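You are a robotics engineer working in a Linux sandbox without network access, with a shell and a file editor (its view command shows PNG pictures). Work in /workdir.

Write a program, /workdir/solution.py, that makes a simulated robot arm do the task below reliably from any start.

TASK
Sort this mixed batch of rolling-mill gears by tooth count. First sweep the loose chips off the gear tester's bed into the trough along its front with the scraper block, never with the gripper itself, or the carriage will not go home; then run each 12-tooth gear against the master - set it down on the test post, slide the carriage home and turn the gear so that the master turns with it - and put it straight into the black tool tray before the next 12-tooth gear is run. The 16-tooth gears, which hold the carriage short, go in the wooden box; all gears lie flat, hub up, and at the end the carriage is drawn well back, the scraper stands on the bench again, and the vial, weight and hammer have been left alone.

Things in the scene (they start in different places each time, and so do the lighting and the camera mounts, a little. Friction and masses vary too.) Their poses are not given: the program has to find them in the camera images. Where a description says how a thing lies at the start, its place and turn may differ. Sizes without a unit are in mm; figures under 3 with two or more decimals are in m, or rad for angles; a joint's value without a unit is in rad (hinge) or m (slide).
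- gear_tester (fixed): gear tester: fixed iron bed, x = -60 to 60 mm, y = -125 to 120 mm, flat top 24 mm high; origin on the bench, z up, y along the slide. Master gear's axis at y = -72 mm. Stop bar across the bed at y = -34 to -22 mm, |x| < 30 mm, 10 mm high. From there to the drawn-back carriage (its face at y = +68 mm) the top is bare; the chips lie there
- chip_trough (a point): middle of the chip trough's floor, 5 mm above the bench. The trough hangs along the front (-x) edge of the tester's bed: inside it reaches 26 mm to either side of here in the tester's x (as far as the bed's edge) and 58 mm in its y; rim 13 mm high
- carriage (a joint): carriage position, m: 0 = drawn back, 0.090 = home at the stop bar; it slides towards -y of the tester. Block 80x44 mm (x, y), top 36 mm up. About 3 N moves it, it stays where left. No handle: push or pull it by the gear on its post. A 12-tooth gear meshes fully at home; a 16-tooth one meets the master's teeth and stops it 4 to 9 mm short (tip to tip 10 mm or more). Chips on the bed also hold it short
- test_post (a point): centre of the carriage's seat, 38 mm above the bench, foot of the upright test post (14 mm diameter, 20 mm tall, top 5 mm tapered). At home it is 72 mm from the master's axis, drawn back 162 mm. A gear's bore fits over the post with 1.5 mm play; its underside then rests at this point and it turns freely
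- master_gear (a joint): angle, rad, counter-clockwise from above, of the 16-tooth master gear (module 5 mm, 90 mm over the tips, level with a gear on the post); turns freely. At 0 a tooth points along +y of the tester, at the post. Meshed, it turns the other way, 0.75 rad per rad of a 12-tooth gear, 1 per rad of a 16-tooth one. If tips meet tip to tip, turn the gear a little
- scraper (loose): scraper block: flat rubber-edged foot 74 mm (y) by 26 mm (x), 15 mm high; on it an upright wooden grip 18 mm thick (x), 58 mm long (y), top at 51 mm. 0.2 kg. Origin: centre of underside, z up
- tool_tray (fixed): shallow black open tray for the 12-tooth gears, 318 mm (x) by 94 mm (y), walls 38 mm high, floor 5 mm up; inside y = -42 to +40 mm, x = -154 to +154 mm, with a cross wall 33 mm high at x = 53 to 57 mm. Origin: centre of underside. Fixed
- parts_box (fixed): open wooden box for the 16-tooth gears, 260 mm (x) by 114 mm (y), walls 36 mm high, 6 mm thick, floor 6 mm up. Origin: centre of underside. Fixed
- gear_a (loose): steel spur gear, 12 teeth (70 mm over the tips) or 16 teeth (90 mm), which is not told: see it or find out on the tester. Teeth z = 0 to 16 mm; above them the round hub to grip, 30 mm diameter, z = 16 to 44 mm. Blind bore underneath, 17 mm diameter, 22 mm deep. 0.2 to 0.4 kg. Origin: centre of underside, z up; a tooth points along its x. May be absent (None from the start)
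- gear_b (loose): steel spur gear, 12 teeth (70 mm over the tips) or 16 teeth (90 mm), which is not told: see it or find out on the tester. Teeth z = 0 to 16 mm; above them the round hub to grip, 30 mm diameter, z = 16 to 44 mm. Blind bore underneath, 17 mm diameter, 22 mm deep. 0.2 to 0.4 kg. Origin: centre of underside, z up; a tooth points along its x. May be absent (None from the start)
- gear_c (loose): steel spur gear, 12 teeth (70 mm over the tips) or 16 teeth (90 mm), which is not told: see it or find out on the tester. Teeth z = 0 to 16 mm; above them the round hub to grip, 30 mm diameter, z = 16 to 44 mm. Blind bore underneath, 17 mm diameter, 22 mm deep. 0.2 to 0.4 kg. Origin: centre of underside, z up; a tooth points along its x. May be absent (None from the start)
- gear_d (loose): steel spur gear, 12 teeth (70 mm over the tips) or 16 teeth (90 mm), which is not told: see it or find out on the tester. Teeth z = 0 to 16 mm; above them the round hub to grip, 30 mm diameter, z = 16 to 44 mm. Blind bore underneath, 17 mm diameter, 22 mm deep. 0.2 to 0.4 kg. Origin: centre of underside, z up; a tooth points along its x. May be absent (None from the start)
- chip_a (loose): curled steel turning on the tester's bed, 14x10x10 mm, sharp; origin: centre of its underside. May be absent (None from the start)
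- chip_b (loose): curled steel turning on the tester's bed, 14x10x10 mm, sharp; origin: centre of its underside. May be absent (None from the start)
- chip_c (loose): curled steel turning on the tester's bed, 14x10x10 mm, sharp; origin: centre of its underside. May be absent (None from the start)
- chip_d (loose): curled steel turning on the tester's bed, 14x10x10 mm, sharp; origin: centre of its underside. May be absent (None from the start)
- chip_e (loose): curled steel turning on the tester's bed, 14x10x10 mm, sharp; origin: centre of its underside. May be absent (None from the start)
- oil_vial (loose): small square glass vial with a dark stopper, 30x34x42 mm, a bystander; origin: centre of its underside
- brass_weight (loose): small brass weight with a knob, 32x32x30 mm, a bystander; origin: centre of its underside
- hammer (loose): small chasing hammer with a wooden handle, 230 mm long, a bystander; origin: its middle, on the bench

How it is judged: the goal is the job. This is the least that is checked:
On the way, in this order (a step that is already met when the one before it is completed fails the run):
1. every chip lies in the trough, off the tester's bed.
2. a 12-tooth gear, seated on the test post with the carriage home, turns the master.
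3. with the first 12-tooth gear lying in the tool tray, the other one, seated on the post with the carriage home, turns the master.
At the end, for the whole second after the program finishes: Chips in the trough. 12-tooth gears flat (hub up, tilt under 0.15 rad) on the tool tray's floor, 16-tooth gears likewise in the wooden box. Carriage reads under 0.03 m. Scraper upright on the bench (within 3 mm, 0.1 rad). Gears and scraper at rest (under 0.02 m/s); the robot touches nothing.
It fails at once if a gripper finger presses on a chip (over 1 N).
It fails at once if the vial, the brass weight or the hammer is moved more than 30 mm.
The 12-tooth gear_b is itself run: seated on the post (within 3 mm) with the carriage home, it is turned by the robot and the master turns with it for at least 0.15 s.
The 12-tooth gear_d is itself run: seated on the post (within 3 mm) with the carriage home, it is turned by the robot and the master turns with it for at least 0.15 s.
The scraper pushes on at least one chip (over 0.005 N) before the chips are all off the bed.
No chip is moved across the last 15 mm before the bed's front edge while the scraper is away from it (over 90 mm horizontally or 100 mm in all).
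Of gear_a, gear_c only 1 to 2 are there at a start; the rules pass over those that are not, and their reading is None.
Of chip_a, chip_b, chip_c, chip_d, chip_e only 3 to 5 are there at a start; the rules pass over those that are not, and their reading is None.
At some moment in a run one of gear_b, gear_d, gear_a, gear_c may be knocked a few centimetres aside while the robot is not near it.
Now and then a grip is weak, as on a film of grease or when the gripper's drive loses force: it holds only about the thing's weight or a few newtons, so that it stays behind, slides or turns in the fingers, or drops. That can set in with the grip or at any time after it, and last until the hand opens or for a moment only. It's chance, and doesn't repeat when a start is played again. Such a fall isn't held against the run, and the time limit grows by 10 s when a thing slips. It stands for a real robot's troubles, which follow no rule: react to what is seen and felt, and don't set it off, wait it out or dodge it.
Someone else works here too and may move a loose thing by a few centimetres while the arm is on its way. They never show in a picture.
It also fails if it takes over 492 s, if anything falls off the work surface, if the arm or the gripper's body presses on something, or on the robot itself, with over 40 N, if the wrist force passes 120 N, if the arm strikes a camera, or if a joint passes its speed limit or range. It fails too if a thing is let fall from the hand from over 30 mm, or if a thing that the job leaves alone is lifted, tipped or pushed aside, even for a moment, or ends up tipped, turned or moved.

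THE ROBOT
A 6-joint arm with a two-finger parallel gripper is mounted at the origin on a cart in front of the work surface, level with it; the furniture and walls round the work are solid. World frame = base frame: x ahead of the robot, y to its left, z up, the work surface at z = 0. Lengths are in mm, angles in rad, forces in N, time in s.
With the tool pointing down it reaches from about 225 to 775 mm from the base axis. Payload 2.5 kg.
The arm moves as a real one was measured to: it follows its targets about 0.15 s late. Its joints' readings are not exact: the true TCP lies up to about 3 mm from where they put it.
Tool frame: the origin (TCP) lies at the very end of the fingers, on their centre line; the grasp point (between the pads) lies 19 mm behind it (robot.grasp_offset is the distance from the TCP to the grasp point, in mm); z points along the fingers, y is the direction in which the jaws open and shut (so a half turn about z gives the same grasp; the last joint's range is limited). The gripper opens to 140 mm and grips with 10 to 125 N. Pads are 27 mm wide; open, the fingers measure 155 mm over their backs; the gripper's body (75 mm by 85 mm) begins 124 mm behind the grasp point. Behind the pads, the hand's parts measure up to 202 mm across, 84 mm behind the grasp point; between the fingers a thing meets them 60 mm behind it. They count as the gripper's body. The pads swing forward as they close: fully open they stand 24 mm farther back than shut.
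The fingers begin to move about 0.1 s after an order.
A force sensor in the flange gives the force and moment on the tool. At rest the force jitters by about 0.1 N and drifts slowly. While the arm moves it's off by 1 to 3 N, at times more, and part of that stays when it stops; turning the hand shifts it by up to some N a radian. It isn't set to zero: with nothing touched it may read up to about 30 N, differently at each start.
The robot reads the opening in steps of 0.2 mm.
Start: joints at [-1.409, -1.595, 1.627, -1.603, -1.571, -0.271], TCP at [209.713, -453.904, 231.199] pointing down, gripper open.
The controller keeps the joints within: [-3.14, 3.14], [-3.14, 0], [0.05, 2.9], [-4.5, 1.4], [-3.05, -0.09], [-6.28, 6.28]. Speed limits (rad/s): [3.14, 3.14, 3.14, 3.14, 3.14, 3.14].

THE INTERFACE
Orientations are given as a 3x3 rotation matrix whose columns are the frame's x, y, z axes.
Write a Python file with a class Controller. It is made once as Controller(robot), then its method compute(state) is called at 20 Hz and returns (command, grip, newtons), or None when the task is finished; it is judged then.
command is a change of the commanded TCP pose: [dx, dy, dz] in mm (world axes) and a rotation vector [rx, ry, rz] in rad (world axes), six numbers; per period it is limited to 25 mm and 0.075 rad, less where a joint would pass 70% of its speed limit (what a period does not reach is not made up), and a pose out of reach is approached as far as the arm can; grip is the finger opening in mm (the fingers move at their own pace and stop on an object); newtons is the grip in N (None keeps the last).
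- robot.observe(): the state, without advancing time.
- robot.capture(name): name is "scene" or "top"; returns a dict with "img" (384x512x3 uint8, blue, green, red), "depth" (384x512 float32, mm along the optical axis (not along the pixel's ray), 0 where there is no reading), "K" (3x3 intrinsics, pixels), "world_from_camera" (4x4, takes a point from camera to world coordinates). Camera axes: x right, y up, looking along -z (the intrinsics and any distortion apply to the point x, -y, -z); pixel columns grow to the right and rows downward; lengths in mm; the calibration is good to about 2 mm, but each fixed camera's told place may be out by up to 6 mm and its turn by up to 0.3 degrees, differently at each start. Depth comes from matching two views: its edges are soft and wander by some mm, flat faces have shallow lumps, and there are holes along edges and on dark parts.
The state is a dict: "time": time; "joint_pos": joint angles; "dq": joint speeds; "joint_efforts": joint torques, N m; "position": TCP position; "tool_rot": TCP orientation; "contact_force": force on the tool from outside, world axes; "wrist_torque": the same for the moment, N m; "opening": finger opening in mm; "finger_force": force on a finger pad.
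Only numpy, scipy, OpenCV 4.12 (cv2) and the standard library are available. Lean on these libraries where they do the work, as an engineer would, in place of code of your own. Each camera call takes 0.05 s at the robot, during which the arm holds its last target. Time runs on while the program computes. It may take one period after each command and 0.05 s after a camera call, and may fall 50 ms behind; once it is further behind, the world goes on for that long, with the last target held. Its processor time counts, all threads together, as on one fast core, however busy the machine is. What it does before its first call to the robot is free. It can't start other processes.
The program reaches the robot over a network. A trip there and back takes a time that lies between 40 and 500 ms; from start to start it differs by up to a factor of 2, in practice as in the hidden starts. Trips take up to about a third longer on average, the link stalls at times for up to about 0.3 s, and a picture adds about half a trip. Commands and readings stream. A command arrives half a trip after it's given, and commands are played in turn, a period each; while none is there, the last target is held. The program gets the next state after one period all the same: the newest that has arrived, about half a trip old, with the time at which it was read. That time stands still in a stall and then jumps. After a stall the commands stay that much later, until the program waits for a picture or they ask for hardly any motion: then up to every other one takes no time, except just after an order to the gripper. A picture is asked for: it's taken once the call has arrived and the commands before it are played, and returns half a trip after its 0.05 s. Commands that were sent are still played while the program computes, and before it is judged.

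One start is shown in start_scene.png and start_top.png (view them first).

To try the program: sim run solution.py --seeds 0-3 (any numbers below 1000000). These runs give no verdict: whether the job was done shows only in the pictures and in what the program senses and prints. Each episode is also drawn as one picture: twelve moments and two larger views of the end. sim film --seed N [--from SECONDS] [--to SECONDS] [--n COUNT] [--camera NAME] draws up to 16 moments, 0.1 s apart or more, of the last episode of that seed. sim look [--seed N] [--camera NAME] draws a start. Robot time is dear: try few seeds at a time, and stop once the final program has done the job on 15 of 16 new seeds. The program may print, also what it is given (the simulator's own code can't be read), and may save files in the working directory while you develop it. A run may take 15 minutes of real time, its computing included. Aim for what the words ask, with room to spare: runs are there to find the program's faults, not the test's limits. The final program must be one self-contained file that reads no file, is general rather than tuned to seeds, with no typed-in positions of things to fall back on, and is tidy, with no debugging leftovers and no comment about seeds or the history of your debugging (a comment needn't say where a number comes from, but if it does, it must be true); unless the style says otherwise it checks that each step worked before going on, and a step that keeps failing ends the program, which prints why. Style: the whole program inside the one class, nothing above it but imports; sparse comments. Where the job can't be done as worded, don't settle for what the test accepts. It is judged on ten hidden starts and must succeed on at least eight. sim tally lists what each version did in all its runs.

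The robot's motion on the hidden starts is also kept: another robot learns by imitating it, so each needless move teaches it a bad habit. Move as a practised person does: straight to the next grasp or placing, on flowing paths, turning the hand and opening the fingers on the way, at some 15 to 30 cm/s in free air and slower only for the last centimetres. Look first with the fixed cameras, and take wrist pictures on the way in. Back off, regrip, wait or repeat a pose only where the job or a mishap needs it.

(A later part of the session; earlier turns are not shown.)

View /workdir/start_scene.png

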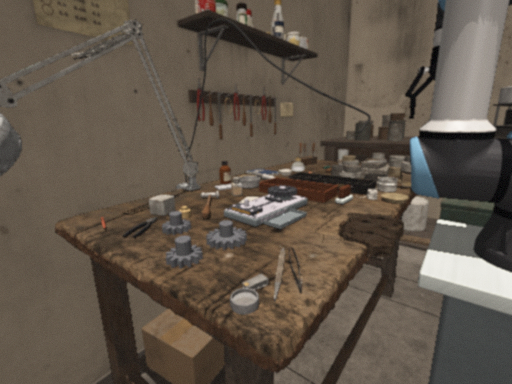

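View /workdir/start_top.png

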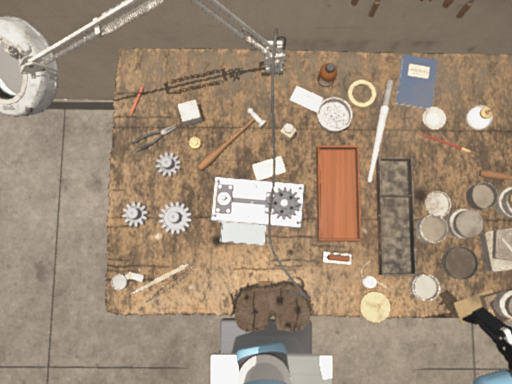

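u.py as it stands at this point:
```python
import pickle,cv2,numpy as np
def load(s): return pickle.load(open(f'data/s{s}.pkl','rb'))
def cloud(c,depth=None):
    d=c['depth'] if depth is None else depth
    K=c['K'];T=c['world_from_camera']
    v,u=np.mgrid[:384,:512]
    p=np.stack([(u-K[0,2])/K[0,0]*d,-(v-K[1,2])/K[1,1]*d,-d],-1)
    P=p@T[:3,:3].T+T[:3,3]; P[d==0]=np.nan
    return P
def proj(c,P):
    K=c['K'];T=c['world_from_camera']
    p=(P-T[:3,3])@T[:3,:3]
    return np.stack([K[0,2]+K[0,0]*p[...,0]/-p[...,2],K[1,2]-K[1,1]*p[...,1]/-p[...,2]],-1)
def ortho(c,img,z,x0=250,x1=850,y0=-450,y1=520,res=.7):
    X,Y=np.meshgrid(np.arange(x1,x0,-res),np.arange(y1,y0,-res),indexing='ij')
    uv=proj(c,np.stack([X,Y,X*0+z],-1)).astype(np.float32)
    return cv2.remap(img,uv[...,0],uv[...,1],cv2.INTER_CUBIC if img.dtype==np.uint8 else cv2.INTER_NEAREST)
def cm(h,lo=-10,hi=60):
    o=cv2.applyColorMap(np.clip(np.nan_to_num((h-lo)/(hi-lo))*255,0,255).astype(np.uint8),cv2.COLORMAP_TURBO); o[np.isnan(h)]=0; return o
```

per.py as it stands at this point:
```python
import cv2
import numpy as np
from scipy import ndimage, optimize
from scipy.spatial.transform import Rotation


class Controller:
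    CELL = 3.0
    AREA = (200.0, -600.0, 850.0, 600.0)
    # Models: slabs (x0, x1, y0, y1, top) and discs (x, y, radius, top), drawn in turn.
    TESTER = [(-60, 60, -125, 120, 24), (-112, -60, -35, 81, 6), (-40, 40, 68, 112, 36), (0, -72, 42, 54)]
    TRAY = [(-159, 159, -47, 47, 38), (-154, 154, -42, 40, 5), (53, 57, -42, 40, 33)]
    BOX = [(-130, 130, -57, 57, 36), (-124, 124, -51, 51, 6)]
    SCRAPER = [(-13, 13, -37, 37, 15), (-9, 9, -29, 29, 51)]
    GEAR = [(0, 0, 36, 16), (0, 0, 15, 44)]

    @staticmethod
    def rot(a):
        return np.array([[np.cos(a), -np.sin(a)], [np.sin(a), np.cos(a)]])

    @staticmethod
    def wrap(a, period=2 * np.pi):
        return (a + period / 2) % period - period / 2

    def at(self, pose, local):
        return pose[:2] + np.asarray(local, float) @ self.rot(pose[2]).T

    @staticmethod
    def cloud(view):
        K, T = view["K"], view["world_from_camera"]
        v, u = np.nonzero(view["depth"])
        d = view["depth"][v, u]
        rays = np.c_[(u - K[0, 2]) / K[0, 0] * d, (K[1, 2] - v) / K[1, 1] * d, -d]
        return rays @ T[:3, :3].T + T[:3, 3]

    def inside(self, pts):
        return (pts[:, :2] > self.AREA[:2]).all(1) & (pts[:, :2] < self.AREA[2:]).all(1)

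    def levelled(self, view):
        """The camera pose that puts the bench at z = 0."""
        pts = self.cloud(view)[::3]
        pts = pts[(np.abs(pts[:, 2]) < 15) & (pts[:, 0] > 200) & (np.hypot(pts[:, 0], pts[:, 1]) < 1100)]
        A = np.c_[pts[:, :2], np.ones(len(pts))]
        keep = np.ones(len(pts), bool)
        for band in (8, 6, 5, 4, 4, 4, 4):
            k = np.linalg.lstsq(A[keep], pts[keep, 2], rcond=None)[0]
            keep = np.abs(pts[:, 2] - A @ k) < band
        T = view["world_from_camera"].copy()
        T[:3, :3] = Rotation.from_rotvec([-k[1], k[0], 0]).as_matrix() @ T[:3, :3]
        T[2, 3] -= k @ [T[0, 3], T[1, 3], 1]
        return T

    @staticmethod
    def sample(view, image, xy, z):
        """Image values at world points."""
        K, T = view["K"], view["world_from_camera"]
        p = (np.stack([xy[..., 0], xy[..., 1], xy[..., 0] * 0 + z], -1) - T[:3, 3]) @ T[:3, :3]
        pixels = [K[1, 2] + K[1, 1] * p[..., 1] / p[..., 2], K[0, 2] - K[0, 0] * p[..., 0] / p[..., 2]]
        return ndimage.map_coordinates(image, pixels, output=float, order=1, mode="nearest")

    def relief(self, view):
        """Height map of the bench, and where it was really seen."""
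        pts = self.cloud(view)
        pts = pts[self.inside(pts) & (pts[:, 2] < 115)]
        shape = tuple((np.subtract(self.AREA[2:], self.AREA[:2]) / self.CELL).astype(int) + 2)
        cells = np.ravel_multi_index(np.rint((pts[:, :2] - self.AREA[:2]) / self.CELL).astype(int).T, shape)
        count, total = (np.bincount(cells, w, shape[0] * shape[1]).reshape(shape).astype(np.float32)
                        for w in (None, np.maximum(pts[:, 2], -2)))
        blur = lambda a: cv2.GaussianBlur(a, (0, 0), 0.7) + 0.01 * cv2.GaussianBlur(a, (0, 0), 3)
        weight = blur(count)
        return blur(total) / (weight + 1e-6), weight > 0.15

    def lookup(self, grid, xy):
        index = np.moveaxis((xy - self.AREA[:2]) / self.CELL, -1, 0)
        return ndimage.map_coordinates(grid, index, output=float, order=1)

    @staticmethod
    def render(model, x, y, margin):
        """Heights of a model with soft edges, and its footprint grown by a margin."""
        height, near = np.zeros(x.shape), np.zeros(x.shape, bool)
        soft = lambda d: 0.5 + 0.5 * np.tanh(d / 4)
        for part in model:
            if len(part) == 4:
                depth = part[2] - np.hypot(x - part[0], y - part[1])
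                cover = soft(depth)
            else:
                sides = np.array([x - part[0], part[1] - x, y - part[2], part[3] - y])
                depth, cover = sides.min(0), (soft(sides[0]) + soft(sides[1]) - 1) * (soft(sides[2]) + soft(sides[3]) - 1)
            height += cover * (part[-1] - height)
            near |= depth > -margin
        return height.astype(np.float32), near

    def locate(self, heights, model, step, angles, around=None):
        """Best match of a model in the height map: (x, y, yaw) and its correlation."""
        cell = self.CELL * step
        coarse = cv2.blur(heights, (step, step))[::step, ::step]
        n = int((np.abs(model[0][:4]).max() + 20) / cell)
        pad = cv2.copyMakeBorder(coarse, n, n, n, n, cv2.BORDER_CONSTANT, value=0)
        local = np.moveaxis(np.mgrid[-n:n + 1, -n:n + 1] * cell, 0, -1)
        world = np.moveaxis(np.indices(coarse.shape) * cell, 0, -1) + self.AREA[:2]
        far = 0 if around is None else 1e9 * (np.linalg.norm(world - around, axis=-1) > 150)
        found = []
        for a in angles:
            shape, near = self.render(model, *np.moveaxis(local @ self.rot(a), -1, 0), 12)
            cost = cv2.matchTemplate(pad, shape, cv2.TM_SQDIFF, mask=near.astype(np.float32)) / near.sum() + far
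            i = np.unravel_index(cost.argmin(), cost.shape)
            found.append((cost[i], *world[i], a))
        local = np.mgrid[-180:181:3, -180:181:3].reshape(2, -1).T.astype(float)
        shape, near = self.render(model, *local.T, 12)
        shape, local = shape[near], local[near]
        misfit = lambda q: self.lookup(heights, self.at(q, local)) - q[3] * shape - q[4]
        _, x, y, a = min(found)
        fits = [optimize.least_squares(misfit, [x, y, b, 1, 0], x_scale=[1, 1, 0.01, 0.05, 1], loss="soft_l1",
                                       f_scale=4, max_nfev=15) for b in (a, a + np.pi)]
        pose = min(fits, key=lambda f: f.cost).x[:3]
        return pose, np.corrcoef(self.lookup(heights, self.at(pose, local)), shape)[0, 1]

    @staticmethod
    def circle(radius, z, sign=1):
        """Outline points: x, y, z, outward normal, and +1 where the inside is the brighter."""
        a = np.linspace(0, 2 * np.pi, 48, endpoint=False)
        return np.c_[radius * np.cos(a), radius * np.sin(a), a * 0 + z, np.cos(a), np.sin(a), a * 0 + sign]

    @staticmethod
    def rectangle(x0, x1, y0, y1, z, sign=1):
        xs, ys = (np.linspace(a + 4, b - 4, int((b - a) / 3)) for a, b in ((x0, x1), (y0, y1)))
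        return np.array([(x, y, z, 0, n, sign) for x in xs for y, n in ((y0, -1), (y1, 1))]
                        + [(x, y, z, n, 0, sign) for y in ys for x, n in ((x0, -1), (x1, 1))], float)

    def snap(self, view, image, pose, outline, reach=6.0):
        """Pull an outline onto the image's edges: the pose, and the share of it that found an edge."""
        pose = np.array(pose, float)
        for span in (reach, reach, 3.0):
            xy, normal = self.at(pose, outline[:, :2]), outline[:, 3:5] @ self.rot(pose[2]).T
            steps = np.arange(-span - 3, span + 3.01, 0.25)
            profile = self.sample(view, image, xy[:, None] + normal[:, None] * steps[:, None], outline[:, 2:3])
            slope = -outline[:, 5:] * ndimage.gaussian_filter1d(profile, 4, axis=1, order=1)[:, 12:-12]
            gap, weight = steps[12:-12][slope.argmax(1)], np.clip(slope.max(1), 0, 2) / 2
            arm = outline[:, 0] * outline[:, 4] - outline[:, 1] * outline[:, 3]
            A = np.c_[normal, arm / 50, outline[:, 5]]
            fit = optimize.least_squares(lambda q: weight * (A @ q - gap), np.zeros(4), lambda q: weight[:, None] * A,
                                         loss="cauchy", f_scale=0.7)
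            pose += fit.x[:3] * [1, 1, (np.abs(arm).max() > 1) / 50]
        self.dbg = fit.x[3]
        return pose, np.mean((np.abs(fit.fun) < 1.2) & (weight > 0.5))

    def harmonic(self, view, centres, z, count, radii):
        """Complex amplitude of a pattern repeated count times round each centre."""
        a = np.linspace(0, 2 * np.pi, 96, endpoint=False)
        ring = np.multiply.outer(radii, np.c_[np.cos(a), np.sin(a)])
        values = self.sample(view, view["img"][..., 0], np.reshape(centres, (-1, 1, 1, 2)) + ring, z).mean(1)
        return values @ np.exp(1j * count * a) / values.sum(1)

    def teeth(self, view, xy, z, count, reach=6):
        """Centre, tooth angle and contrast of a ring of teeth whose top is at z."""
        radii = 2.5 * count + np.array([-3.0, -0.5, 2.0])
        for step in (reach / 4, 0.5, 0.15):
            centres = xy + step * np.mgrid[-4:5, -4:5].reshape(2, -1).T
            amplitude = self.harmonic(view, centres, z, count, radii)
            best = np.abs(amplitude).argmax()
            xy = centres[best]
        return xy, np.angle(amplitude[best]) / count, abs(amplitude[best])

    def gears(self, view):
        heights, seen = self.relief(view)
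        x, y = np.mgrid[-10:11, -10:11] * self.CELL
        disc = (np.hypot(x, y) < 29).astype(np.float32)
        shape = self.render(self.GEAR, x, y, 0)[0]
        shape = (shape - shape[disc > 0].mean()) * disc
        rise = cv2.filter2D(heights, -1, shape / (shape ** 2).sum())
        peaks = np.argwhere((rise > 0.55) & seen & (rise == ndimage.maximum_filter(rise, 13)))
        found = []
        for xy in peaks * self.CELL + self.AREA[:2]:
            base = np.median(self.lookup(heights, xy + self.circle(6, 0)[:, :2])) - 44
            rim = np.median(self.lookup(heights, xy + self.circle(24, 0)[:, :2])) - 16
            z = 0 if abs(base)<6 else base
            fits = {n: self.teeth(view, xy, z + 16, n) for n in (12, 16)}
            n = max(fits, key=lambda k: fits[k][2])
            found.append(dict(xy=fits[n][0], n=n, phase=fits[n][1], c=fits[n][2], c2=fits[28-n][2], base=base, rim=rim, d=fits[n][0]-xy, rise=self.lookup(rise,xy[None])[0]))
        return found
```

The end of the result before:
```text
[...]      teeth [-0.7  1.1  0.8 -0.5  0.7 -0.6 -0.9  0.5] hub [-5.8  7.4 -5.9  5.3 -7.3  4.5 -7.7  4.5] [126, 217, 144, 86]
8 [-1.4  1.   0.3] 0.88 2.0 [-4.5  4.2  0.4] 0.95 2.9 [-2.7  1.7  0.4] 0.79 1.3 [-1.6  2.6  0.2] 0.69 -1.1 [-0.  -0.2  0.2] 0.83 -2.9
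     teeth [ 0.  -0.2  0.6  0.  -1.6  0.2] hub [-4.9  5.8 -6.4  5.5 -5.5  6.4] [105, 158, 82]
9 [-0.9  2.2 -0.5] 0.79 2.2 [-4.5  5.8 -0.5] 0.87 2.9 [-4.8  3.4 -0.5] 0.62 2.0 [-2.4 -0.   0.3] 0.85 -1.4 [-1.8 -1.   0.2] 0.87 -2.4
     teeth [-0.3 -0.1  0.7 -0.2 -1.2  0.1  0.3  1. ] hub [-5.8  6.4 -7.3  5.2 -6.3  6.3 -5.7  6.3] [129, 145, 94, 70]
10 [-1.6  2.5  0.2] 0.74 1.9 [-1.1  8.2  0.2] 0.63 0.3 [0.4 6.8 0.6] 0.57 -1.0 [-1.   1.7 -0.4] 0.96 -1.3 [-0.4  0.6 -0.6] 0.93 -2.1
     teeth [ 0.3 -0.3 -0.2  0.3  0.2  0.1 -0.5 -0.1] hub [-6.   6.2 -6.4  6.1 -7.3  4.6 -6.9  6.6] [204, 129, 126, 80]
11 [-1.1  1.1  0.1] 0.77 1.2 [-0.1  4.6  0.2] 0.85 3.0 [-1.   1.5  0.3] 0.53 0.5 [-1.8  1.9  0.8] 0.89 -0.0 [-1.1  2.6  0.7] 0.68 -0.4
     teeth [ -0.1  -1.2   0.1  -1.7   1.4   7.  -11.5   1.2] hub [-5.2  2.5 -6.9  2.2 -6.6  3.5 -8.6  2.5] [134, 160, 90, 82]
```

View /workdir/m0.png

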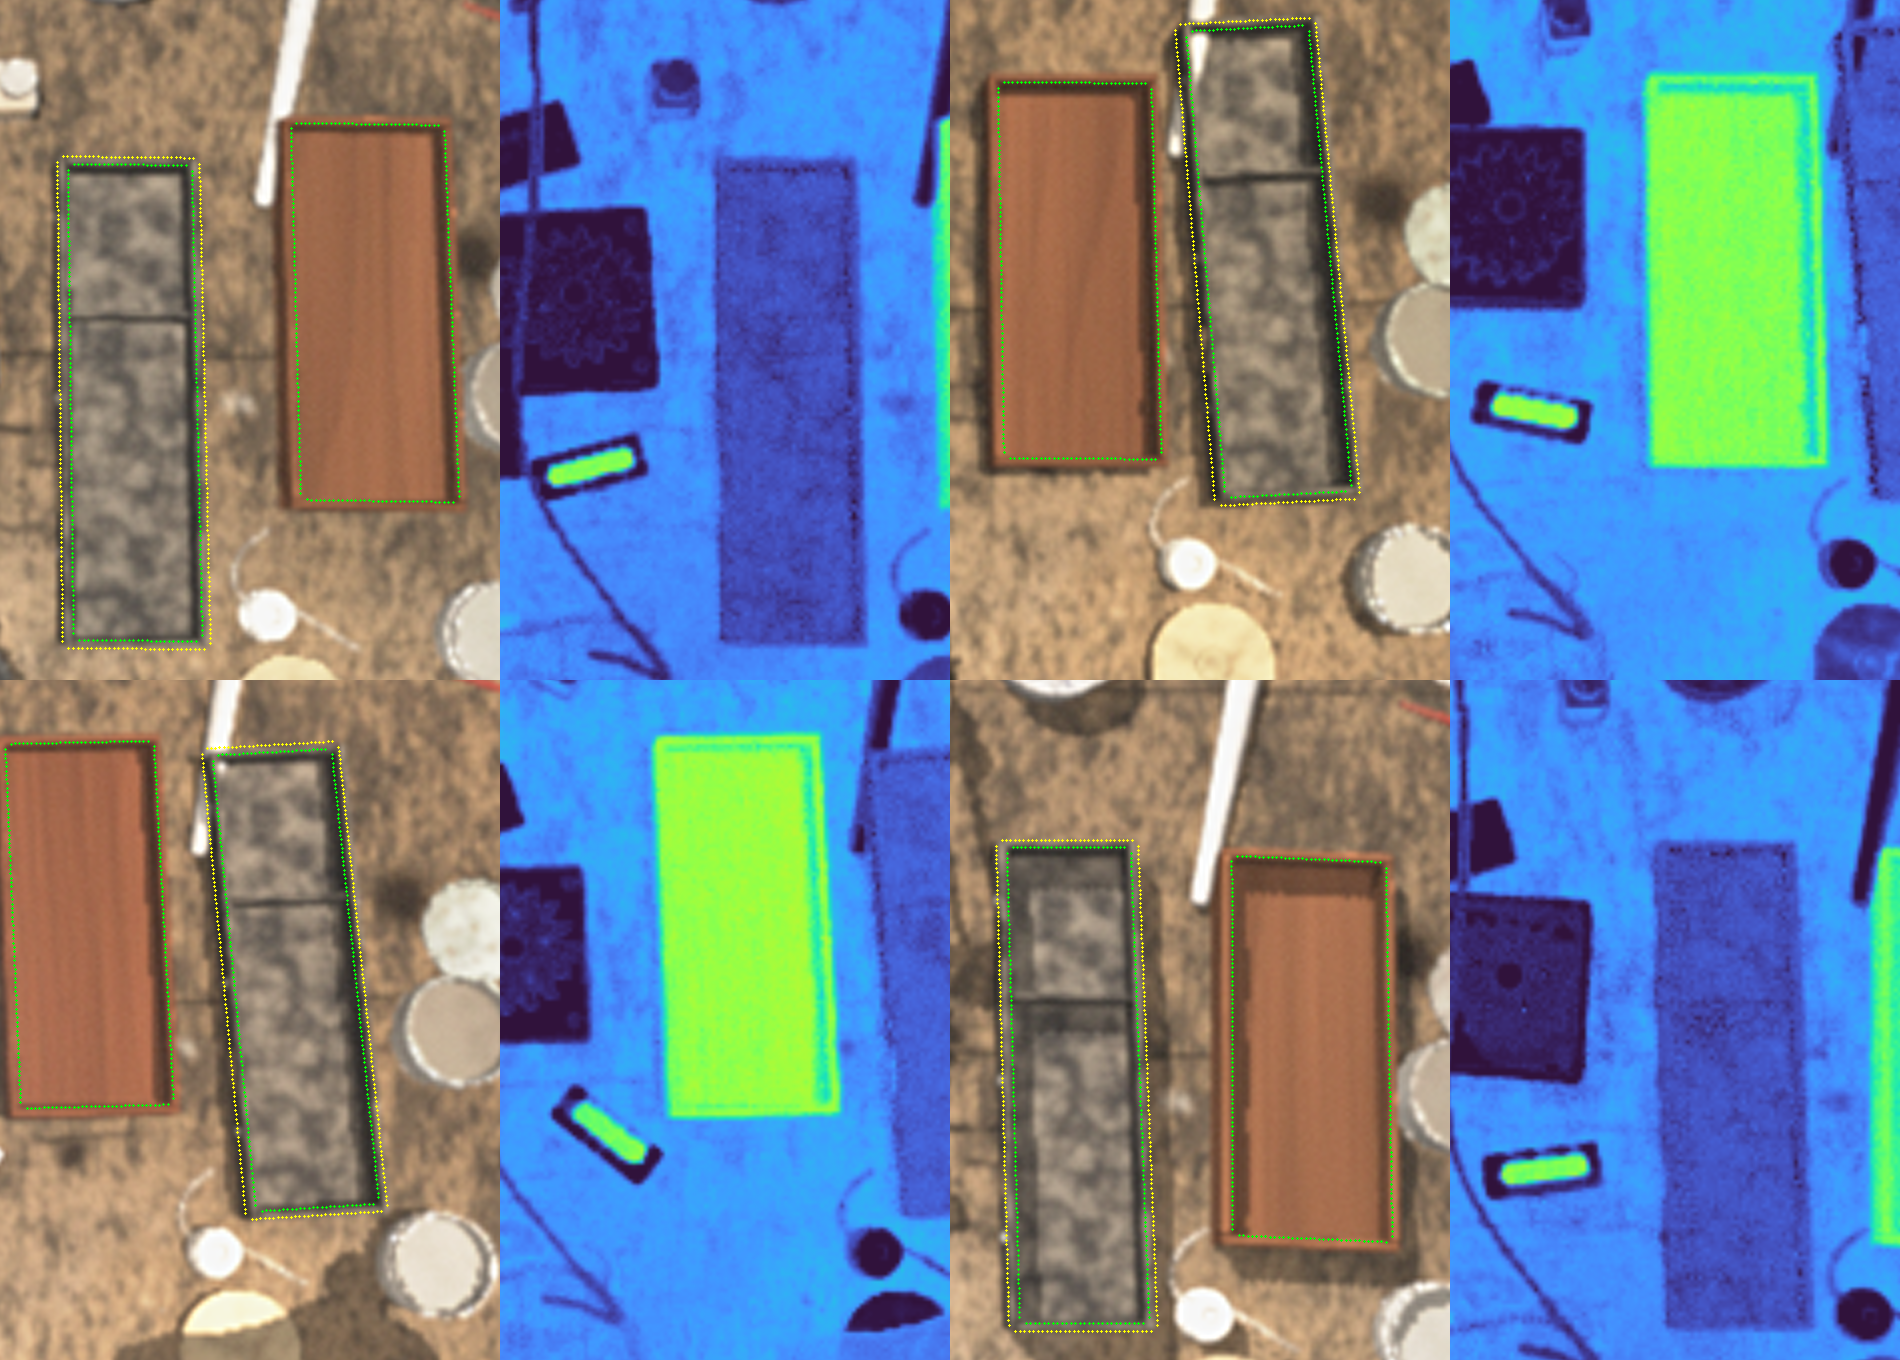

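```bash
cd /workdir; cat > solution.py <<'E'
import cv2
import numpy as np
from scipy import ndimage, optimize
from scipy.spatial.transform import Rotation


class Controller:
    """Sweeps the gear tester, runs the 12-tooth gears on it and sorts the batch.

    Things are located in the top camera's frame, levelled on the bench. The blue cap of the wrist,
    which lies on the tool axis, ties that frame to the arm's. Yaw is the direction the jaws move in.
    """

    DT = 0.05
    SPEED, ACCEL, SPIN = 270.0, 700.0, 1.2
    HOVER, CRUISE = 80.0, 106.0
    GEAR_GRASP, SCRAPER_GRASP = 24.0, 27.0  # TCP above the thing's underside
    OPEN, NEWTONS = 62.0, 30.0
    CAP_HEIGHT, CAP_RADIUS = 380.0, 38.0
    TRIES = 5

    CELL = 3.0
    AREA = (200.0, -600.0, 850.0, 600.0)
    # Height models: slabs (x0, x1, y0, y1, top) and discs (x, y, radius, top), drawn in turn.
    TESTER = [(-60, 60, -125, 120, 24), (-112, -60, -35, 81, 6), (-40, 40, 68, 112, 36), (0, -72, 42, 54)]
    TRAY = [(-159, 159, -47, 47, 38), (-154, 154, -42, 40, 5), (53, 57, -42, 40, 33)]
    BOX = [(-130, 130, -57, 57, 36), (-124, 124, -51, 51, 6)]
    GEAR = [(0, 0, 36, 16), (0, 0, 15, 44)]
    BED, SEAT, POST_TOP = 24.0, 38.0, 58.0
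    LANE, HOME, MASTER = 23.0, 0.0, -72.0  # along the tester's y

    def __init__(self, robot):
        self.robot = robot
        self.state = robot.observe()
        jaws = self.state["tool_rot"][:, 1]
        self.pos = np.array(self.state["position"], float)
        self.yaw = np.arctan2(jaws[1], jaws[0])
        self.grip = self.state["opening"]
        self.forces = []
        self.cameras = {}
        self.sightings = []
        self.held = None
        self.steps = self.job()

    def compute(self, state):
        self.state = state
        self.forces.append(state["contact_force"])
        try:
            command = next(self.steps, None)
        except RuntimeError as why:
            print("Stopped:", why)
            return None
        return None if command is None else (command, self.grip, self.NEWTONS)

    # ---------------------------------------------------------------- the job

    def job(self):
        self.survey()
        yield from self.attempt(self.clear_bed)
        while self.loose:
            self.gear = min(self.loose, key=lambda g: (g["teeth"], np.linalg.norm(g["xy"] - self.tester[:2])))
            yield from self.attempt(self.sort_gear)
        yield from self.stand_back()
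        print("Done.")

    def attempt(self, step):
        yield from step()

    def stand_back(self):
        yield from self.travel([300, self.pos[1], 180], rise=self.HOVER)
        return self.look("top")

    def clear_bed(self):
        spot = self.scraper
        yield from self.travel([*self.to_arm(spot[:2]), self.HOVER], self.turn_to(spot[2]))
        side = self.look("scene")
        yield from self.take(spot[:2], self.SCRAPER_GRASP, 18)
        yaw, lift = self.yaw, self.SCRAPER_GRASP
        along = self.turn_to(self.tester[2])
        lane = lambda x: self.hand_for(self.at(self.tester, [x, self.LANE]), along)
        level = self.BED + 1.5 + lift
        yield from self.travel([*lane(69), level], along, rise=lift + 40, drop=level + 18)
        yield from self.line([*lane(-58), level], 70)
        yield from self.travel([*self.hand_for(spot[:2], yaw), lift], yaw, rise=level + 15, drop=lift + 35)
        view = yield from self.release(50)
        self.loose = self.find_gears(view)

    def sort_gear(self):
        gear = self.gear
        yield from self.travel([*self.to_arm(gear["xy"]), self.HOVER], self.turn_to(self.tester[2] + np.pi / 2),
                               rise=self.pos[2] + 35, opening=self.OPEN)
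        side = self.look("scene")
        hub = self.hub_from_side(side, gear["xy"])
        self.note("hub", hub - gear["xy"])
        if np.linalg.norm(hub - gear["xy"]) > 5:
            gear["xy"] = hub
        view = yield from self.take(gear["xy"], self.GEAR_GRASP, 30)
        rise = self.pos[2] + 25
        if gear["teeth"] == 12:
            yield from self.run_on_tester(gear)
            rise = self.POST_TOP + 3 + self.GEAR_GRASP
        pose, floor, slots = self.bins[gear["teeth"]]
        xy = self.at(pose, slots.pop(0))
        yield from self.travel([*self.hand_for(xy, self.yaw), floor + self.GEAR_GRASP], rise=rise,
                               drop=45 + self.GEAR_GRASP)
        view = yield from self.release(44)
        self.loose = [g for g in self.find_gears(view) if g["xy"][1] > self.tester[1]]
        self.post = self.find_post(view)

    def run_on_tester(self, gear):
        axis = self.tester[2] + np.pi / 2
        tooth = axis + np.pi + np.pi / 12 - self.wrap(self.master[0] - axis, np.pi / 8) * 16 / 12
        turn = self.wrap(tooth - gear["phase"], np.pi / 6)
        yaw, lift = self.yaw + turn, self.GEAR_GRASP
        xy = self.hand_for(self.post, yaw)
        yield from self.travel([*xy, self.POST_TOP + 3 + lift], yaw, rise=self.pos[2] + 25)
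        self.note("insert")
        yield from self.line([*xy, self.POST_TOP - 4 + lift], 10)
        yield from self.pause(15)
        yield from self.line([*xy, self.SEAT + 1 + lift], 15)
        yield from self.pause(15)
        self.note("slide")
        slide = np.array([np.cos(axis), np.sin(axis), 0])
        way = self.local(self.tester, self.post)[1] - self.HOME
        start = self.pos.copy()
        yield from self.line(start - slide * (way - 12), 80)
        yield from self.line(start - slide * (way + 3), 8)
        yield from self.pause(15)
        self.note("turn")
        yield from self.line(self.pos + slide * 1.5, 5, yaw - np.copysign(0.87, turn))
        yield from self.pause(5)
        self.note("back")
        yield from self.line(start - slide * 3, 100)
        yield from self.pause(2)
        view = self.look("top")
        before, self.master = self.master, self.master_angles(view)
        self.note("master", before, self.master)

    def take(self, xy, z, width):
        yield from self.line([*self.to_arm(xy), z], 120)
        yield from self.pause(1)
        self.grip = 0.0
        yield from self.pause(6)
        view = self.look("top")
        self.sight_cap(view)
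        offset = (self.to_arm(xy) - self.pos[:2]) @ self.rot(self.yaw)
        self.held = dict(width=width, offset=np.array([0, offset[1]]))
        self.note("take", offset, self.state["opening"])
        return view

    def release(self, opening):
        yield from self.pause(2)
        self.held, self.grip = None, opening
        yield from self.pause(3)
        view = self.look("top")
        self.sight_cap(view)
        return view

    def note(self, *a):
        pass

    # ---------------------------------------------------------------- motion

    def turn_to(self, yaw):
        return self.yaw + self.wrap(yaw - self.yaw, np.pi)

    def hand_for(self, xy, yaw):
        """Where the TCP goes for the held thing to be at a place seen from above."""
        return self.to_arm(xy) - self.rot(yaw) @ self.held["offset"]

    def step(self, pos, yaw):
        command = np.r_[pos - self.pos, 0, 0, yaw - self.yaw]
        self.pos, self.yaw = np.array(pos, float), yaw
        return command

    def pause(self, periods):
        for _ in range(periods):
            yield np.zeros(6)

    def follow(self, points, limits, yaws):
        """Runs along a dense path within speed and acceleration limits, from rest to rest."""
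        gaps = np.linalg.norm(np.diff(points, axis=0), axis=1) + 1e-6
        heading = np.diff(points, axis=0) / gaps[:, None]
        bend = np.linalg.norm(np.diff(heading, axis=0), axis=1) / (gaps[1:] + gaps[:-1]) * 2
        spin = np.abs(np.diff(yaws)) / gaps
        v = np.minimum(limits, np.r_[0, np.sqrt(1.5 * self.ACCEL / (bend + 1e-9)), 0])
        v[1:] = np.minimum(v[1:], self.SPIN / (spin + 1e-9))
        for i in range(len(gaps)):
            v[i + 1] = min(v[i + 1], np.sqrt(v[i] ** 2 + 2 * self.ACCEL * gaps[i]))
        for i in reversed(range(len(gaps))):
            v[i] = min(v[i], np.sqrt(v[i + 1] ** 2 + 2 * self.ACCEL * gaps[i]))
        times = np.r_[0, np.cumsum(2 * gaps / (v[1:] + v[:-1]))]
        for t in np.linspace(0, times[-1], int(times[-1] / self.DT) + 2)[1:]:
            yield self.step([np.interp(t, times, c) for c in points.T], np.interp(t, times, yaws))

    def line(self, goal, speed, yaw=None):
        u = np.linspace(0, 1, 80)
        turn = 0 if yaw is None else yaw - self.yaw
        yield from self.follow(self.pos + np.outer(u, goal - self.pos), np.full(80, float(speed)),
                               self.yaw + turn * u * u * (3 - 2 * u))

    def travel(self, goal, yaw=None, rise=None, drop=None, opening=None):
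        """One arch to the goal: straight up to height rise, over, and straight down from height drop."""
        goal = np.array(goal, float)
        a, b = self.pos.copy(), goal.copy()
        a[2], b[2] = max(a[2], rise or 0), max(b[2], drop or 0)
        over_a, over_b = (np.r_[p[:2], max(p[2], self.CRUISE)] for p in (a, b))
        share = min(0.5, 80 / (np.linalg.norm(over_b - over_a) + 1e-6))
        leave, reach = over_a + share * (over_b - over_a), over_b - share * (over_b - over_a)
        u = np.linspace(0, 1, 41)[1:, None]
        curve = lambda p, q, r: (1 - u) ** 2 * p + 2 * u * (1 - u) * q + u ** 2 * r
        straight = lambda p, q: p + u * (q - p)
        points = np.vstack([self.pos, straight(self.pos, a), curve(a, over_a, leave), straight(leave, reach),
                            curve(reach, over_b, b), straight(b, goal)])
        points = points[np.r_[True, np.linalg.norm(np.diff(points, axis=0), axis=1) > 1e-4]]
        length = np.r_[0, np.cumsum(np.linalg.norm(np.diff(points, axis=0), axis=1))]
        first, last = a[2] - self.pos[2], length[-1] - (b[2] - goal[2])
        w = np.clip((length - first) / (last - first + 1e-6), 0, 1)
        turn = 0 if yaw is None else yaw - self.yaw
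        limits = np.minimum(self.SPEED, 50 + 4 * (length[-1] - length)) if drop else np.full(len(w), self.SPEED)
        for command in self.follow(points, limits, self.yaw + turn * w * w * (3 - 2 * w)):
            if opening and self.pos[2] >= self.HOVER:
                self.grip = opening
            yield command

    # ---------------------------------------------------------------- finding things

    def survey(self):
        top, side = self.look("top"), self.look("scene")
        heights = self.relief(top)[0]
        blue, red = top["img"][..., 0], top["red"]
        self.tester = self.locate(heights, self.TESTER, 4, np.arange(0, 2 * np.pi, 0.2))
        self.tester, fit = self.snap(top, blue, self.tester, self.rectangle(60, 122.5, self.BED) - [0, 2.5, 0, 0, 0, 0])
        if fit < 0.35:
            raise RuntimeError("the tester was not found")
        self.bins = {}
        for teeth, model, sign, slots in ((12, self.TRAY, -1, [(-98, -1), (0, -1)]), (16, self.BOX, 1, [(-62, 0), (62, 0)])):
            pose = self.locate(heights, model, 2, np.arange(0, np.pi, 0.07))
            outline = self.rectangle(model[0][1], model[0][3], model[0][4], sign)
            to_camera = self.local(pose, top["world_from_camera"][:2, 3]) - outline[:, :2]
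            outline[(to_camera * outline[:, 3:5]).sum(1) > 0, 2] = 0  # a wall that is seen ends at the bench
            p0 = pose
            pose, fit = self.snap(top, red, pose, outline)
            self.note("bin", teeth, pose, pose - p0, fit, self.dbg)
            if fit < 0.3:
                raise RuntimeError("the tray or the box was not found")
            self.bins[teeth] = (pose, model[1][4], slots)
        self.post = self.find_post(top)
        self.master = self.master_angles(top)
        self.scraper = self.find_scraper(top)
        self.loose = self.find_gears(top)
        self.side_shift = np.zeros(2)
        self.side_shift = np.median([self.hub_from_side(side, g["xy"]) - g["xy"] for g in self.loose], axis=0)
        self.grip = self.OPEN
        self.note("survey", self.tester, self.local(self.tester, self.post), self.scraper, self.side_shift, [(g["teeth"], g["xy"]) for g in self.loose])

    def find_post(self, view):
        """The centre of the carriage's bright seat, searched for along the slide."""
        blue, ring = view["img"][..., 0], self.circle(17, self.SEAT)
        places = self.at(self.tester, [(0, y) for y in range(0, 94, 2)])[:, None]
        inner, outer = (self.sample(view, blue, places + ring[:, 3:5] * r, self.SEAT) for r in (13, 21))
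        start = places[np.percentile(inner - outer, 35, axis=1).argmax(), 0]
        pose, fit = self.snap(view, blue, [*start, 0], ring, 4)
        return pose[:2] if fit > 0.6 else None

    def master_angles(self, view):
        """The master's angle as told by its 16 teeth and by its 5 holes, both darker than their ground."""
        centre = self.at(self.tester, [0, self.MASTER])
        return np.array([np.angle(-self.harmonic(view, centre, 52, n, radii)[0]) / n
                         for n, radii in ((16, (37, 39.5, 42)), (5, (21, 23, 25)))])

    def find_scraper(self, view):
        """Pose of the reddish grip with the pale foot round it."""
        world = np.moveaxis(np.mgrid[self.AREA[0]:self.AREA[2]:self.CELL, self.AREA[1]:self.AREA[3]:self.CELL], 0, -1)
        red = np.clip(self.sample(view, view["red"], world, 51), 0, 110).astype(np.float32)
        local = np.moveaxis(np.mgrid[-14:15, -14:15] * self.CELL, 0, -1)
        found = []
        for a in np.arange(0, np.pi, 0.15):
            x, y = np.abs(np.moveaxis(local @ self.rot(a), -1, 0))
            grip, foot = (x < 7) & (y < 26), (x < 16) & (y < 39) & ((x > 10) | (y > 31))
            score = cv2.filter2D(red, -1, grip / grip.sum() - foot / foot.sum())
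            i = np.unravel_index(score.argmax(), score.shape)
            found.append((score[i], *world[i], a))
        score, *pose = max(found)
        pose, fit = self.snap(view, view["red"], pose, self.rectangle(9, 29, 51), 4)
        self.note("scraper", score, fit, self.dbg)
        return pose

    def find_gears(self, view):
        """Gears that lie flat: a hub in the height map with a ring of teeth round it in the picture."""
        heights, seen = self.relief(view)
        x, y = np.mgrid[-10:11, -10:11] * self.CELL
        disc = np.hypot(x, y) < 29
        shape = self.render(self.GEAR, x, y)[0]
        shape = (shape - shape[disc].mean()) * disc
        rise = cv2.filter2D(heights, -1, shape / (shape ** 2).sum())
        peaks = np.argwhere((rise > 0.6) & seen & (rise == ndimage.maximum_filter(rise, 13)))
        found = []
        for xy in peaks * self.CELL + self.AREA[:2]:
            hub, rim = (self.lookup(heights, xy + self.circle(r, 0)[:, :2]) for r in (6, 24))
            if np.median(rim) < 8 or not 18 < np.median(hub) - np.median(rim) < 38:
                continue
            z = (np.median(hub) - 44 + np.median(rim) - 16) / 2 + 2
            z = min((0, 5.5, self.BED, self.SEAT), key=lambda level: abs(level - z))
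            contrast, teeth, phase, centre = max((self.fit_teeth(view, xy, z + 16, n) for n in (12, 16)), key=lambda f: f[0])
            if contrast > 0.09:
                found.append(dict(xy=centre, z=z, teeth=teeth, phase=phase))
        return found

    def fit_teeth(self, view, xy, z, teeth):
        radii = 2.5 * teeth + np.array([-3.0, -0.5, 2.0])
        for step in (2.5, 0.8, 0.25):
            centres = xy + step * np.mgrid[-3:4, -3:4].reshape(2, -1).T
            amplitude = self.harmonic(view, centres, z, teeth, radii)
            best = np.abs(amplitude).argmax()
            xy = centres[best]
        return abs(amplitude[best]), teeth, np.angle(amplitude[best]) / teeth, xy

    def hub_from_side(self, view, xy):
        pts = self.cloud(view)
        pts = pts[(pts[:, 2] > 26) & (pts[:, 2] < 52), :2] - self.side_shift
        away = xy - view["world_from_camera"][:2, 3]
        pts = pts + 8.5 * away / np.linalg.norm(away)  # only a hub's near side and top are seen
        for radius in (55, 30, 22, 22):
            xy = np.median(pts[np.linalg.norm(pts - xy, axis=1) < radius], axis=0) if radius > 25 else pts[np.linalg.norm(pts - xy, axis=1) < radius].mean(0)
        return xy

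    def sight_cap(self, view):
        tcp = self.state["position"]
        blueness = view["img"][..., 0].astype(np.float32) - view["img"][..., 2]
        start = 2 * tcp[:2] - self.to_arm(tcp[:2])
        pose, fit = self.snap(view, blueness, [*start, 0], self.circle(self.CAP_RADIUS, tcp[2] + self.CAP_HEIGHT), 10)
        self.note("cap", tcp, tcp - self.pos, tcp[:2] - pose[:2], self.to_arm(pose[:2]) - pose[:2], fit, self.dbg)
        if fit > 0.3:
            self.sightings.append((pose[:2], tcp[:2] - pose[:2]))

    def to_arm(self, xy):
        """From the top camera's frame to the arm's: Gaussian-process fit to the sightings of the cap."""
        if not self.sightings:
            return np.array(xy, float)
        places, shifts = map(np.array, zip(*self.sightings))
        kernel = lambda p: 25 + 9 * np.exp(-((p[:, None] - places) ** 2).sum(-1) / (2 * 600 ** 2))
        return xy + kernel(np.array([xy]))[0] @ np.linalg.solve(kernel(places) + 0.15 * np.eye(len(places)), shifts)

    # ---------------------------------------------------------------- pictures

    def look(self, name):
        view = dict(self.robot.capture(name))
        self.state = self.robot.observe()
        if name not in self.cameras:
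            self.cameras[name] = self.levelled(view)
        view["world_from_camera"] = self.cameras[name]
        img = view["img"].astype(np.float32)
        view["red"] = 600 * (img[..., 2] - img[..., 1]) / (img.sum(2) + 30)
        return view

    def levelled(self, view):
        """The camera pose that puts the bench at z = 0."""
        pts = self.cloud(view)[::3]
        pts = pts[(np.abs(pts[:, 2]) < 15) & (pts[:, 0] > self.AREA[0]) & (np.hypot(pts[:, 0], pts[:, 1]) < 1100)]
        A = np.c_[pts[:, :2], np.ones(len(pts))]
        keep = np.ones(len(pts), bool)
        for band in (8, 6, 5, 4, 4, 4, 4):
            k = np.linalg.lstsq(A[keep], pts[keep, 2], rcond=None)[0]
            keep = np.abs(pts[:, 2] - A @ k) < band
        T = np.array(view["world_from_camera"], float)
        T[:3, :3] = Rotation.from_rotvec([-k[1], k[0], 0]).as_matrix() @ T[:3, :3]
        T[2, 3] -= k @ [T[0, 3], T[1, 3], 1]
        return T

    @staticmethod
    def cloud(view):
        K, T = view["K"], view["world_from_camera"]
        v, u = np.nonzero(view["depth"])
        d = view["depth"][v, u]
        return np.c_[(u - K[0, 2]) / K[0, 0] * d, (K[1, 2] - v) / K[1, 1] * d, -d] @ T[:3, :3].T + T[:3, 3]

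    @staticmethod
    def sample(view, image, xy, z):
        """Image values at world points."""
        K, T = view["K"], view["world_from_camera"]
        p = (np.stack([xy[..., 0], xy[..., 1], xy[..., 0] * 0 + z], -1) - T[:3, 3]) @ T[:3, :3]
        pixels = [K[1, 2] + K[1, 1] * p[..., 1] / p[..., 2], K[0, 2] - K[0, 0] * p[..., 0] / p[..., 2]]
        return ndimage.map_coordinates(image, pixels, output=float, order=1, mode="nearest")

    def relief(self, view):
        """Height map of the bench, and where it was really seen."""
        pts = self.cloud(view)
        pts = pts[(pts[:, :2] > self.AREA[:2]).all(1) & (pts < (*self.AREA[2:], 115)).all(1)]
        shape = tuple((np.subtract(self.AREA[2:], self.AREA[:2]) / self.CELL).astype(int) + 2)
        cells = np.ravel_multi_index(np.rint((pts[:, :2] - self.AREA[:2]) / self.CELL).astype(int).T, shape)
        count, total = (np.bincount(cells, w, shape[0] * shape[1]).reshape(shape).astype(np.float32)
                        for w in (None, np.maximum(pts[:, 2], -2)))
        blur = lambda a: cv2.GaussianBlur(a, (0, 0), 0.7) + 0.01 * cv2.GaussianBlur(a, (0, 0), 3)
        weight = blur(count)
        return blur(total) / (weight + 1e-6), weight > 0.15

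    def lookup(self, grid, xy):
        index = np.moveaxis((xy - self.AREA[:2]) / self.CELL, -1, 0)
        return ndimage.map_coordinates(grid, index, output=float, order=1)

    @staticmethod
    def render(model, x, y):
        """Heights of a model with soft edges, and its footprint with a margin."""
        height, near = np.zeros(x.shape), np.zeros(x.shape, bool)
        soft = lambda d: 0.5 + 0.5 * np.tanh(d / 4)
        for part in model:
            if len(part) == 4:
                depth = part[2] - np.hypot(x - part[0], y - part[1])
                cover = soft(depth)
            else:
                sides = np.array([x - part[0], part[1] - x, y - part[2], part[3] - y])
                depth, cover = sides.min(0), (soft(sides[:2]).sum(0) - 1) * (soft(sides[2:]).sum(0) - 1)
            height += cover * (part[-1] - height)
            near |= depth > -12
        return height.astype(np.float32), near

    def locate(self, heights, model, step, angles):
        """Best match (x, y, yaw) of a model in the height map."""
        cell = self.CELL * step
        n = int((np.abs(model[0][:4]).max() + 20) / cell)
        coarse = np.pad(cv2.blur(heights, (step, step))[::step, ::step], n)
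        local = np.moveaxis(np.mgrid[-n:n + 1, -n:n + 1] * cell, 0, -1)
        found = []
        for a in angles:
            shape, near = self.render(model, *np.moveaxis(local @ self.rot(a), -1, 0))
            cost = cv2.matchTemplate(coarse, shape, cv2.TM_SQDIFF, mask=near.astype(np.float32)) / near.sum()
            i = np.unravel_index(cost.argmin(), cost.shape)
            found.append((cost[i], *(np.multiply(i, cell) + self.AREA[:2]), a))
        _, x, y, a = min(found)
        local = np.mgrid[-180:181:3, -180:181:3].reshape(2, -1).T.astype(float)
        shape, near = self.render(model, *local.T)
        shape, local = shape[near], local[near]
        misfit = lambda q: self.lookup(heights, self.at(q, local)) - q[3] * shape - q[4]
        fits = [optimize.least_squares(misfit, [x, y, b, 1, 0], x_scale=[1, 1, 0.01, 0.05, 1], loss="soft_l1",
                                       f_scale=4, max_nfev=15) for b in (a, a + np.pi)]
        return min(fits, key=lambda f: f.cost).x[:3]

    @staticmethod
    def circle(radius, z):
        """Outline points: x, y, z, outward normal, and +1 where the inside is the brighter."""
        a = np.linspace(0, 2 * np.pi, 48, endpoint=False)
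        return np.c_[radius * np.cos(a), radius * np.sin(a), a * 0 + z, np.cos(a), np.sin(a), a * 0 + 1]

    @staticmethod
    def rectangle(half_x, half_y, z, sign=1):
        xs, ys = (np.linspace(4 - h, h - 4, int(h / 1.5)) for h in (half_x, half_y))
        return np.array([(x, n * half_y, z, 0, n, sign) for x in xs for n in (-1, 1)]
                        + [(n * half_x, y, z, n, 0, sign) for y in ys for n in (-1, 1)], float)

    def snap(self, view, image, pose, outline, reach=6.0):
        """Pulls an outline onto the image's edges: the pose, and the share of the outline that fits."""
        pose = np.array(pose, float)
        arm = outline[:, 0] * outline[:, 4] - outline[:, 1] * outline[:, 3]
        for span in (reach, reach, 4.0):
            xy, normal = self.at(pose, outline[:, :2]), outline[:, 3:5] @ self.rot(pose[2]).T
            steps = np.arange(-span - 3, span + 3.01, 0.25)
            profile = self.sample(view, image, xy[:, None] + normal[:, None] * steps[:, None], outline[:, 2:3])
            slope = -outline[:, 5:] * ndimage.gaussian_filter1d(profile, 4, axis=1, order=1)[:, 12:-12]
            gap, weight = steps[12:-12][slope.argmax(1)], np.clip(slope.max(1), 0, 1)
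            A = weight[:, None] * np.c_[normal, arm / 50, outline[:, 5]]  # shift, turn and swelling
            fit = optimize.least_squares(lambda q: A @ q - weight * gap, np.zeros(4), lambda q: A.copy(),
                                         loss="cauchy", f_scale=0.7)
            pose += fit.x[:3] * [1, 1, (np.abs(arm).max() > 1) / 50]
        self.dbg = fit.x[3]
        return pose, np.mean((np.abs(fit.fun) < 1.2) & (weight > 0.5))

    def harmonic(self, view, centres, z, count, radii):
        """Complex contrast of a pattern that repeats count times round each centre."""
        a = np.linspace(0, 2 * np.pi, 96, endpoint=False)
        ring = np.multiply.outer(radii, np.c_[np.cos(a), np.sin(a)])
        values = self.sample(view, view["img"][..., 0], np.reshape(centres, (-1, 1, 1, 2)) + ring, z).mean(1)
        return values @ np.exp(1j * count * a) / (values.sum(1) + 1)

    # ---------------------------------------------------------------- plane geometry

    @staticmethod
    def rot(a):
        return np.array([[np.cos(a), -np.sin(a)], [np.sin(a), np.cos(a)]])

    @staticmethod
    def wrap(a, period):
        return (a + period / 2) % period - period / 2

    def at(self, pose, local):
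        return pose[:2] + np.asarray(local, float) @ self.rot(pose[2]).T

    def local(self, pose, xy):
        return (xy - pose[:2]) @ self.rot(pose[2])
E
cat > dev.py <<'E'
import numpy as np, pickle, os, time
_ns={}
exec(compile(open('/workdir/solution.py').read(),'solution.py','exec'),_ns)
np.set_printoptions(precision=2,suppress=True,linewidth=200)
class Controller(_ns['Controller']):
    def __init__(s,robot):
        s.log=[];s.pics=[];s.notes=[]
        super().__init__(robot)
    def note(s,*a):
        print('%.1f[%d]'%(s.state['time'],len(s.log)),*[round(float(x),2) if isinstance(x,(float,np.floating)) else x for x in a])
    def look(s,name):
        v=super().look(name); s.pics.append((name,len(s.log),{k:v[k] for k in ('img','depth','K','world_from_camera')},s.state)); return v
    def compute(s,st):
        try: r=super().compute(st)
        except Exception:
            import traceback; print(traceback.format_exc()); r=None
        s.log.append((st,s.pos.copy(),s.yaw,s.grip))
        if r is None: pickle.dump((s.log,s.pics,getattr(s,'tester',None)),open('/workdir/data/run_%d.pkl'%os.getpid(),'wb'))
        return r
E
cat > r.sh <<'E'
#!/bin/bash
# usage: r.sh seed...
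for s in "$@"; do sim run ${P:-dev.py} --seeds $s > data/out$s.txt 2>&1; mv data/run_*.pkl data/r$s.pkl 2>/dev/null; cat data/out$s.txt; done
E
chmod +x r.sh
cat > t3.py <<'E'
from u import *
import dev,time
class R:
    def __init__(s,d): s.d=d
    def observe(s): return s.d['state']
    def capture(s,n): return s.d[n][0]
for s in range(12):
    C=dev.Controller(R(load(s))); t=time.process_time(); C.survey(); print(s,time.process_time()-t)
E
export OMP_NUM_THREADS=1 OPENBLAS_NUM_THREADS=1; python3 t3.py
```

```text
3.4[0] bin 12 [ 487.23 -169.84   -0.01] [ 0.54  0.84 -0.  ] 0.77 1.9
3.4[0] bin 16 [ 545.53 -329.03   -0.01] [-3.54  2.48 -0.  ] 0.87 -0.64
3.4[0] scraper 67.13 0.96 -2.22
3.4[0] survey [548.69  43.87   0.06] [-0.07 86.1 ] [441.95 -36.98   0.25] [-10.84  -4.15] [(16, array([445.75, 382.3 ])), (16, array([469.7, 252.8])), (12, array([585.8, 246. ])), (12, array([595.95, 349.95]))]
0 0.647484787
3.1[0] bin 12 [ 543.81 -316.94    0.03] [-0.73  2.33 -0.  ] 0.56 1.99
3.1[0] bin 16 [ 535.18 -189.66   -0.02] [-3.56  2.01 -0.  ] 0.83 -1.12
3.1[0] scraper 71.8 0.9 -1.79
3.1[0] survey [577.5   33.32   6.24] [ 0.34 88.39] [443.76 -52.13   2.92] [ 1.19 -3.46] [(12, array([444.55, 373.8 ])), (16, array([495.3, 238.8])), (16, array([601.75, 386.  ])), (12, array([604.75, 217.25]))]
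1 0.6684010650000001
4.0[0] bin 12 [ 532.03 -323.87    0.04] [-4.41  1.34 -0.  ] 0.64 1.73
4.0[0] bin 16 [ 548.85 -183.78    3.11] [-1.11  1.38 -0.01] 0.9 -0.81
4.0[0] scraper 72.83 0.98 -2.14
4.0[0] survey [555.6   49.44   0.02] [-0.13 86.58] [428.08 -61.76   0.37] [-7.08  3.95] [(12, array([427.45, 403.65])), (16, array([480.95, 279.5 ])), (12, array([586.45, 371.45])), (16, array([650.75, 269.45]))]
2 0.6871224390000001
4.6[0] bin 12 [ 524.44 -323.82    0.  ] [-3.32  1.94  0.01] 0.65 2.36
4.6[0] bin 16 [ 534.48 -180.79    3.11] [-2.65  0.6   0.  ] 0.9 -1.34
4.6[0] scraper 70.97 0.88 -2.42
4.6[0] survey [553.59  51.39   6.2 ] [-0.31 88.19] [440.96 -57.27   0.13] [-4.4   2.09] [(16, array([454.95, 243.55])), (12, array([460.95, 395.45])), (16, array([591.55, 384.  ])), (12, array([620.95, 248.45]))]
3 0.6936969230000001
4.5[0] bin 12 [ 537.37 -170.97   -0.02] [-0.75  0.92 -0.  ] 0.75 2.02
4.5[0] bin 16 [ 513.09 -316.98   -0.01] [-4.54  1.14 -0.  ] 0.73 -3.22
4.5[0] scraper 78.87 0.9 -1.79
4.5[0] survey [560.75  57.06   0.01] [-0.2  88.12] [431.4  -50.02   1.58] [-2.46 -0.28] [(12, array([438.95, 386.45])), (16, array([509.5, 277. ])), (12, array([585.55, 375.2 ]))]
4 0.656451825
4.1[0] bin 12 [ 514.81 -322.73    0.  ] [0.93 1.99 0.01] 0.65 2.27
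4.1[0] bin 16 [ 580.58 -172.3     0.02] [-2.   1.5 -0. ] 0.94 -1.22
4.1[0] scraper 74.38 0.94 -2.23
4.1[0] survey [586.85  47.57  -0.1 ] [-0.05 88.35] [453.21 -21.02   0.76] [0.57 1.55] [(12, array([452.05, 400.05])), (16, array([519. , 308.2])), (12, array([639.7, 299.5]))]
5 0.6453927470000003
4.7[0] bin 12 [ 506.68 -328.4     0.03] [-1.4   3.23 -0.01] 0.61 1.64
4.7[0] bin 16 [ 565.4  -190.64    3.14] [-2.7   0.21  0.  ] 0.81 -1.74
4.7[0] scraper 56.9 0.84 -1.39
4.7[0] survey [553.85  39.42   0.1 ] [ 0.03 87.57] [432.06 -81.03   2.04] [ 2.81 -0.8 ] [(12, array([495.65, 348.  ])), (16, array([535.95, 248.05])), (12, array([620.25, 318.55]))]
6 0.6409083030000007
4.6[0] bin 12 [ 546.35 -326.52   -0.01] [-5.59  1.59 -0.01] 0.6 2.08
4.6[0] bin 16 [ 529.69 -193.33    0.02] [-1.94  1.08  0.  ] 0.88 -1.04
4.6[0] scraper 79.83 0.78 -1.54
4.6[0] survey [577.88  43.71   6.25] [ 0.29 86.76] [422.94 -63.25   1.7 ] [-0.18 -0.56] [(16, array([459.05, 247.05])), (16, array([476.25, 392.7 ])), (12, array([584.8, 386.2])), (12, array([591.55, 244.95]))]
7 0.6569943560000002
3.4[0] bin 12 [ 552.96 -194.08    6.25] [-1.56  1.    0.  ] 0.71 2.18
3.4[0] bin 16 [ 534.69 -330.99    6.26] [0.18 0.83 0.  ] 0.76 -3.01
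3.4[0] scraper 79.85 0.9 -2.37
3.4[0] survey [571.36  41.51   0.07] [-0.07 88.  ] [445.4  -73.02   0.4 ] [-1.18  4.66] [(12, array([471.05, 223.95])), (16, array([533.25, 372.25])), (12, array([612.05, 227.45]))]
8 0.6588853070000003
3.3[0] bin 12 [ 508.27 -328.17   -0.04] [-1.13  2.26 -0.01] 0.59 2.18
3.3[0] bin 16 [ 534.89 -187.93    3.14] [-2.38 -0.04  0.  ] 0.85 -1.35
3.3[0] scraper 77.87 0.94 -1.9
3.3[0] survey [533.99  58.07   0.04] [-0.44 86.12] [435.09 -55.75   0.09] [-12.59  -3.45] [(16, array([463.3 , 274.05])), (12, array([550.75, 362.2 ])), (12, array([574.45, 242.95])), (16, array([684.15, 249.25]))]
9 0.677160121
3.5[0] bin 12 [ 524.17 -325.75    0.02] [-1.76  2.48  0.  ] 0.66 1.95
3.5[0] bin 16 [ 566.96 -186.09    3.14] [-0.99  1.69 -0.01] 0.95 -1.32
3.5[0] scraper 65.05 0.92 -1.57
3.5[0] survey [551.21  47.26  -0.  ] [-0.35 89.49] [427.97 -85.13   2.45] [-4.7   3.83] [(16, array([443., 381.])), (16, array([472.75, 271.55])), (12, array([578.25, 352.05])), (12, array([597.95, 232.45]))]
10 0.6550524150000001
4.8[0] bin 12 [ 491.19 -175.05    0.01] [-0.65  1.08  0.  ] 0.74 1.34
4.8[0] bin 16 [ 515.25 -328.86    3.11] [-1.77  1.9   0.01] 0.88 -0.01
4.8[0] scraper 68.83 0.94 -1.98
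4.8[0] survey [559.    44.8    6.22] [ 1.15 85.83] [431.87 -50.08   0.14] [-3.17  1.04] [(16, array([430.95, 294.  ])), (16, array([535.05, 367.8 ])), (12, array([567.55, 250.05])), (12, array([655.45, 294.5 ]))]
11 0.6687826350000012
```

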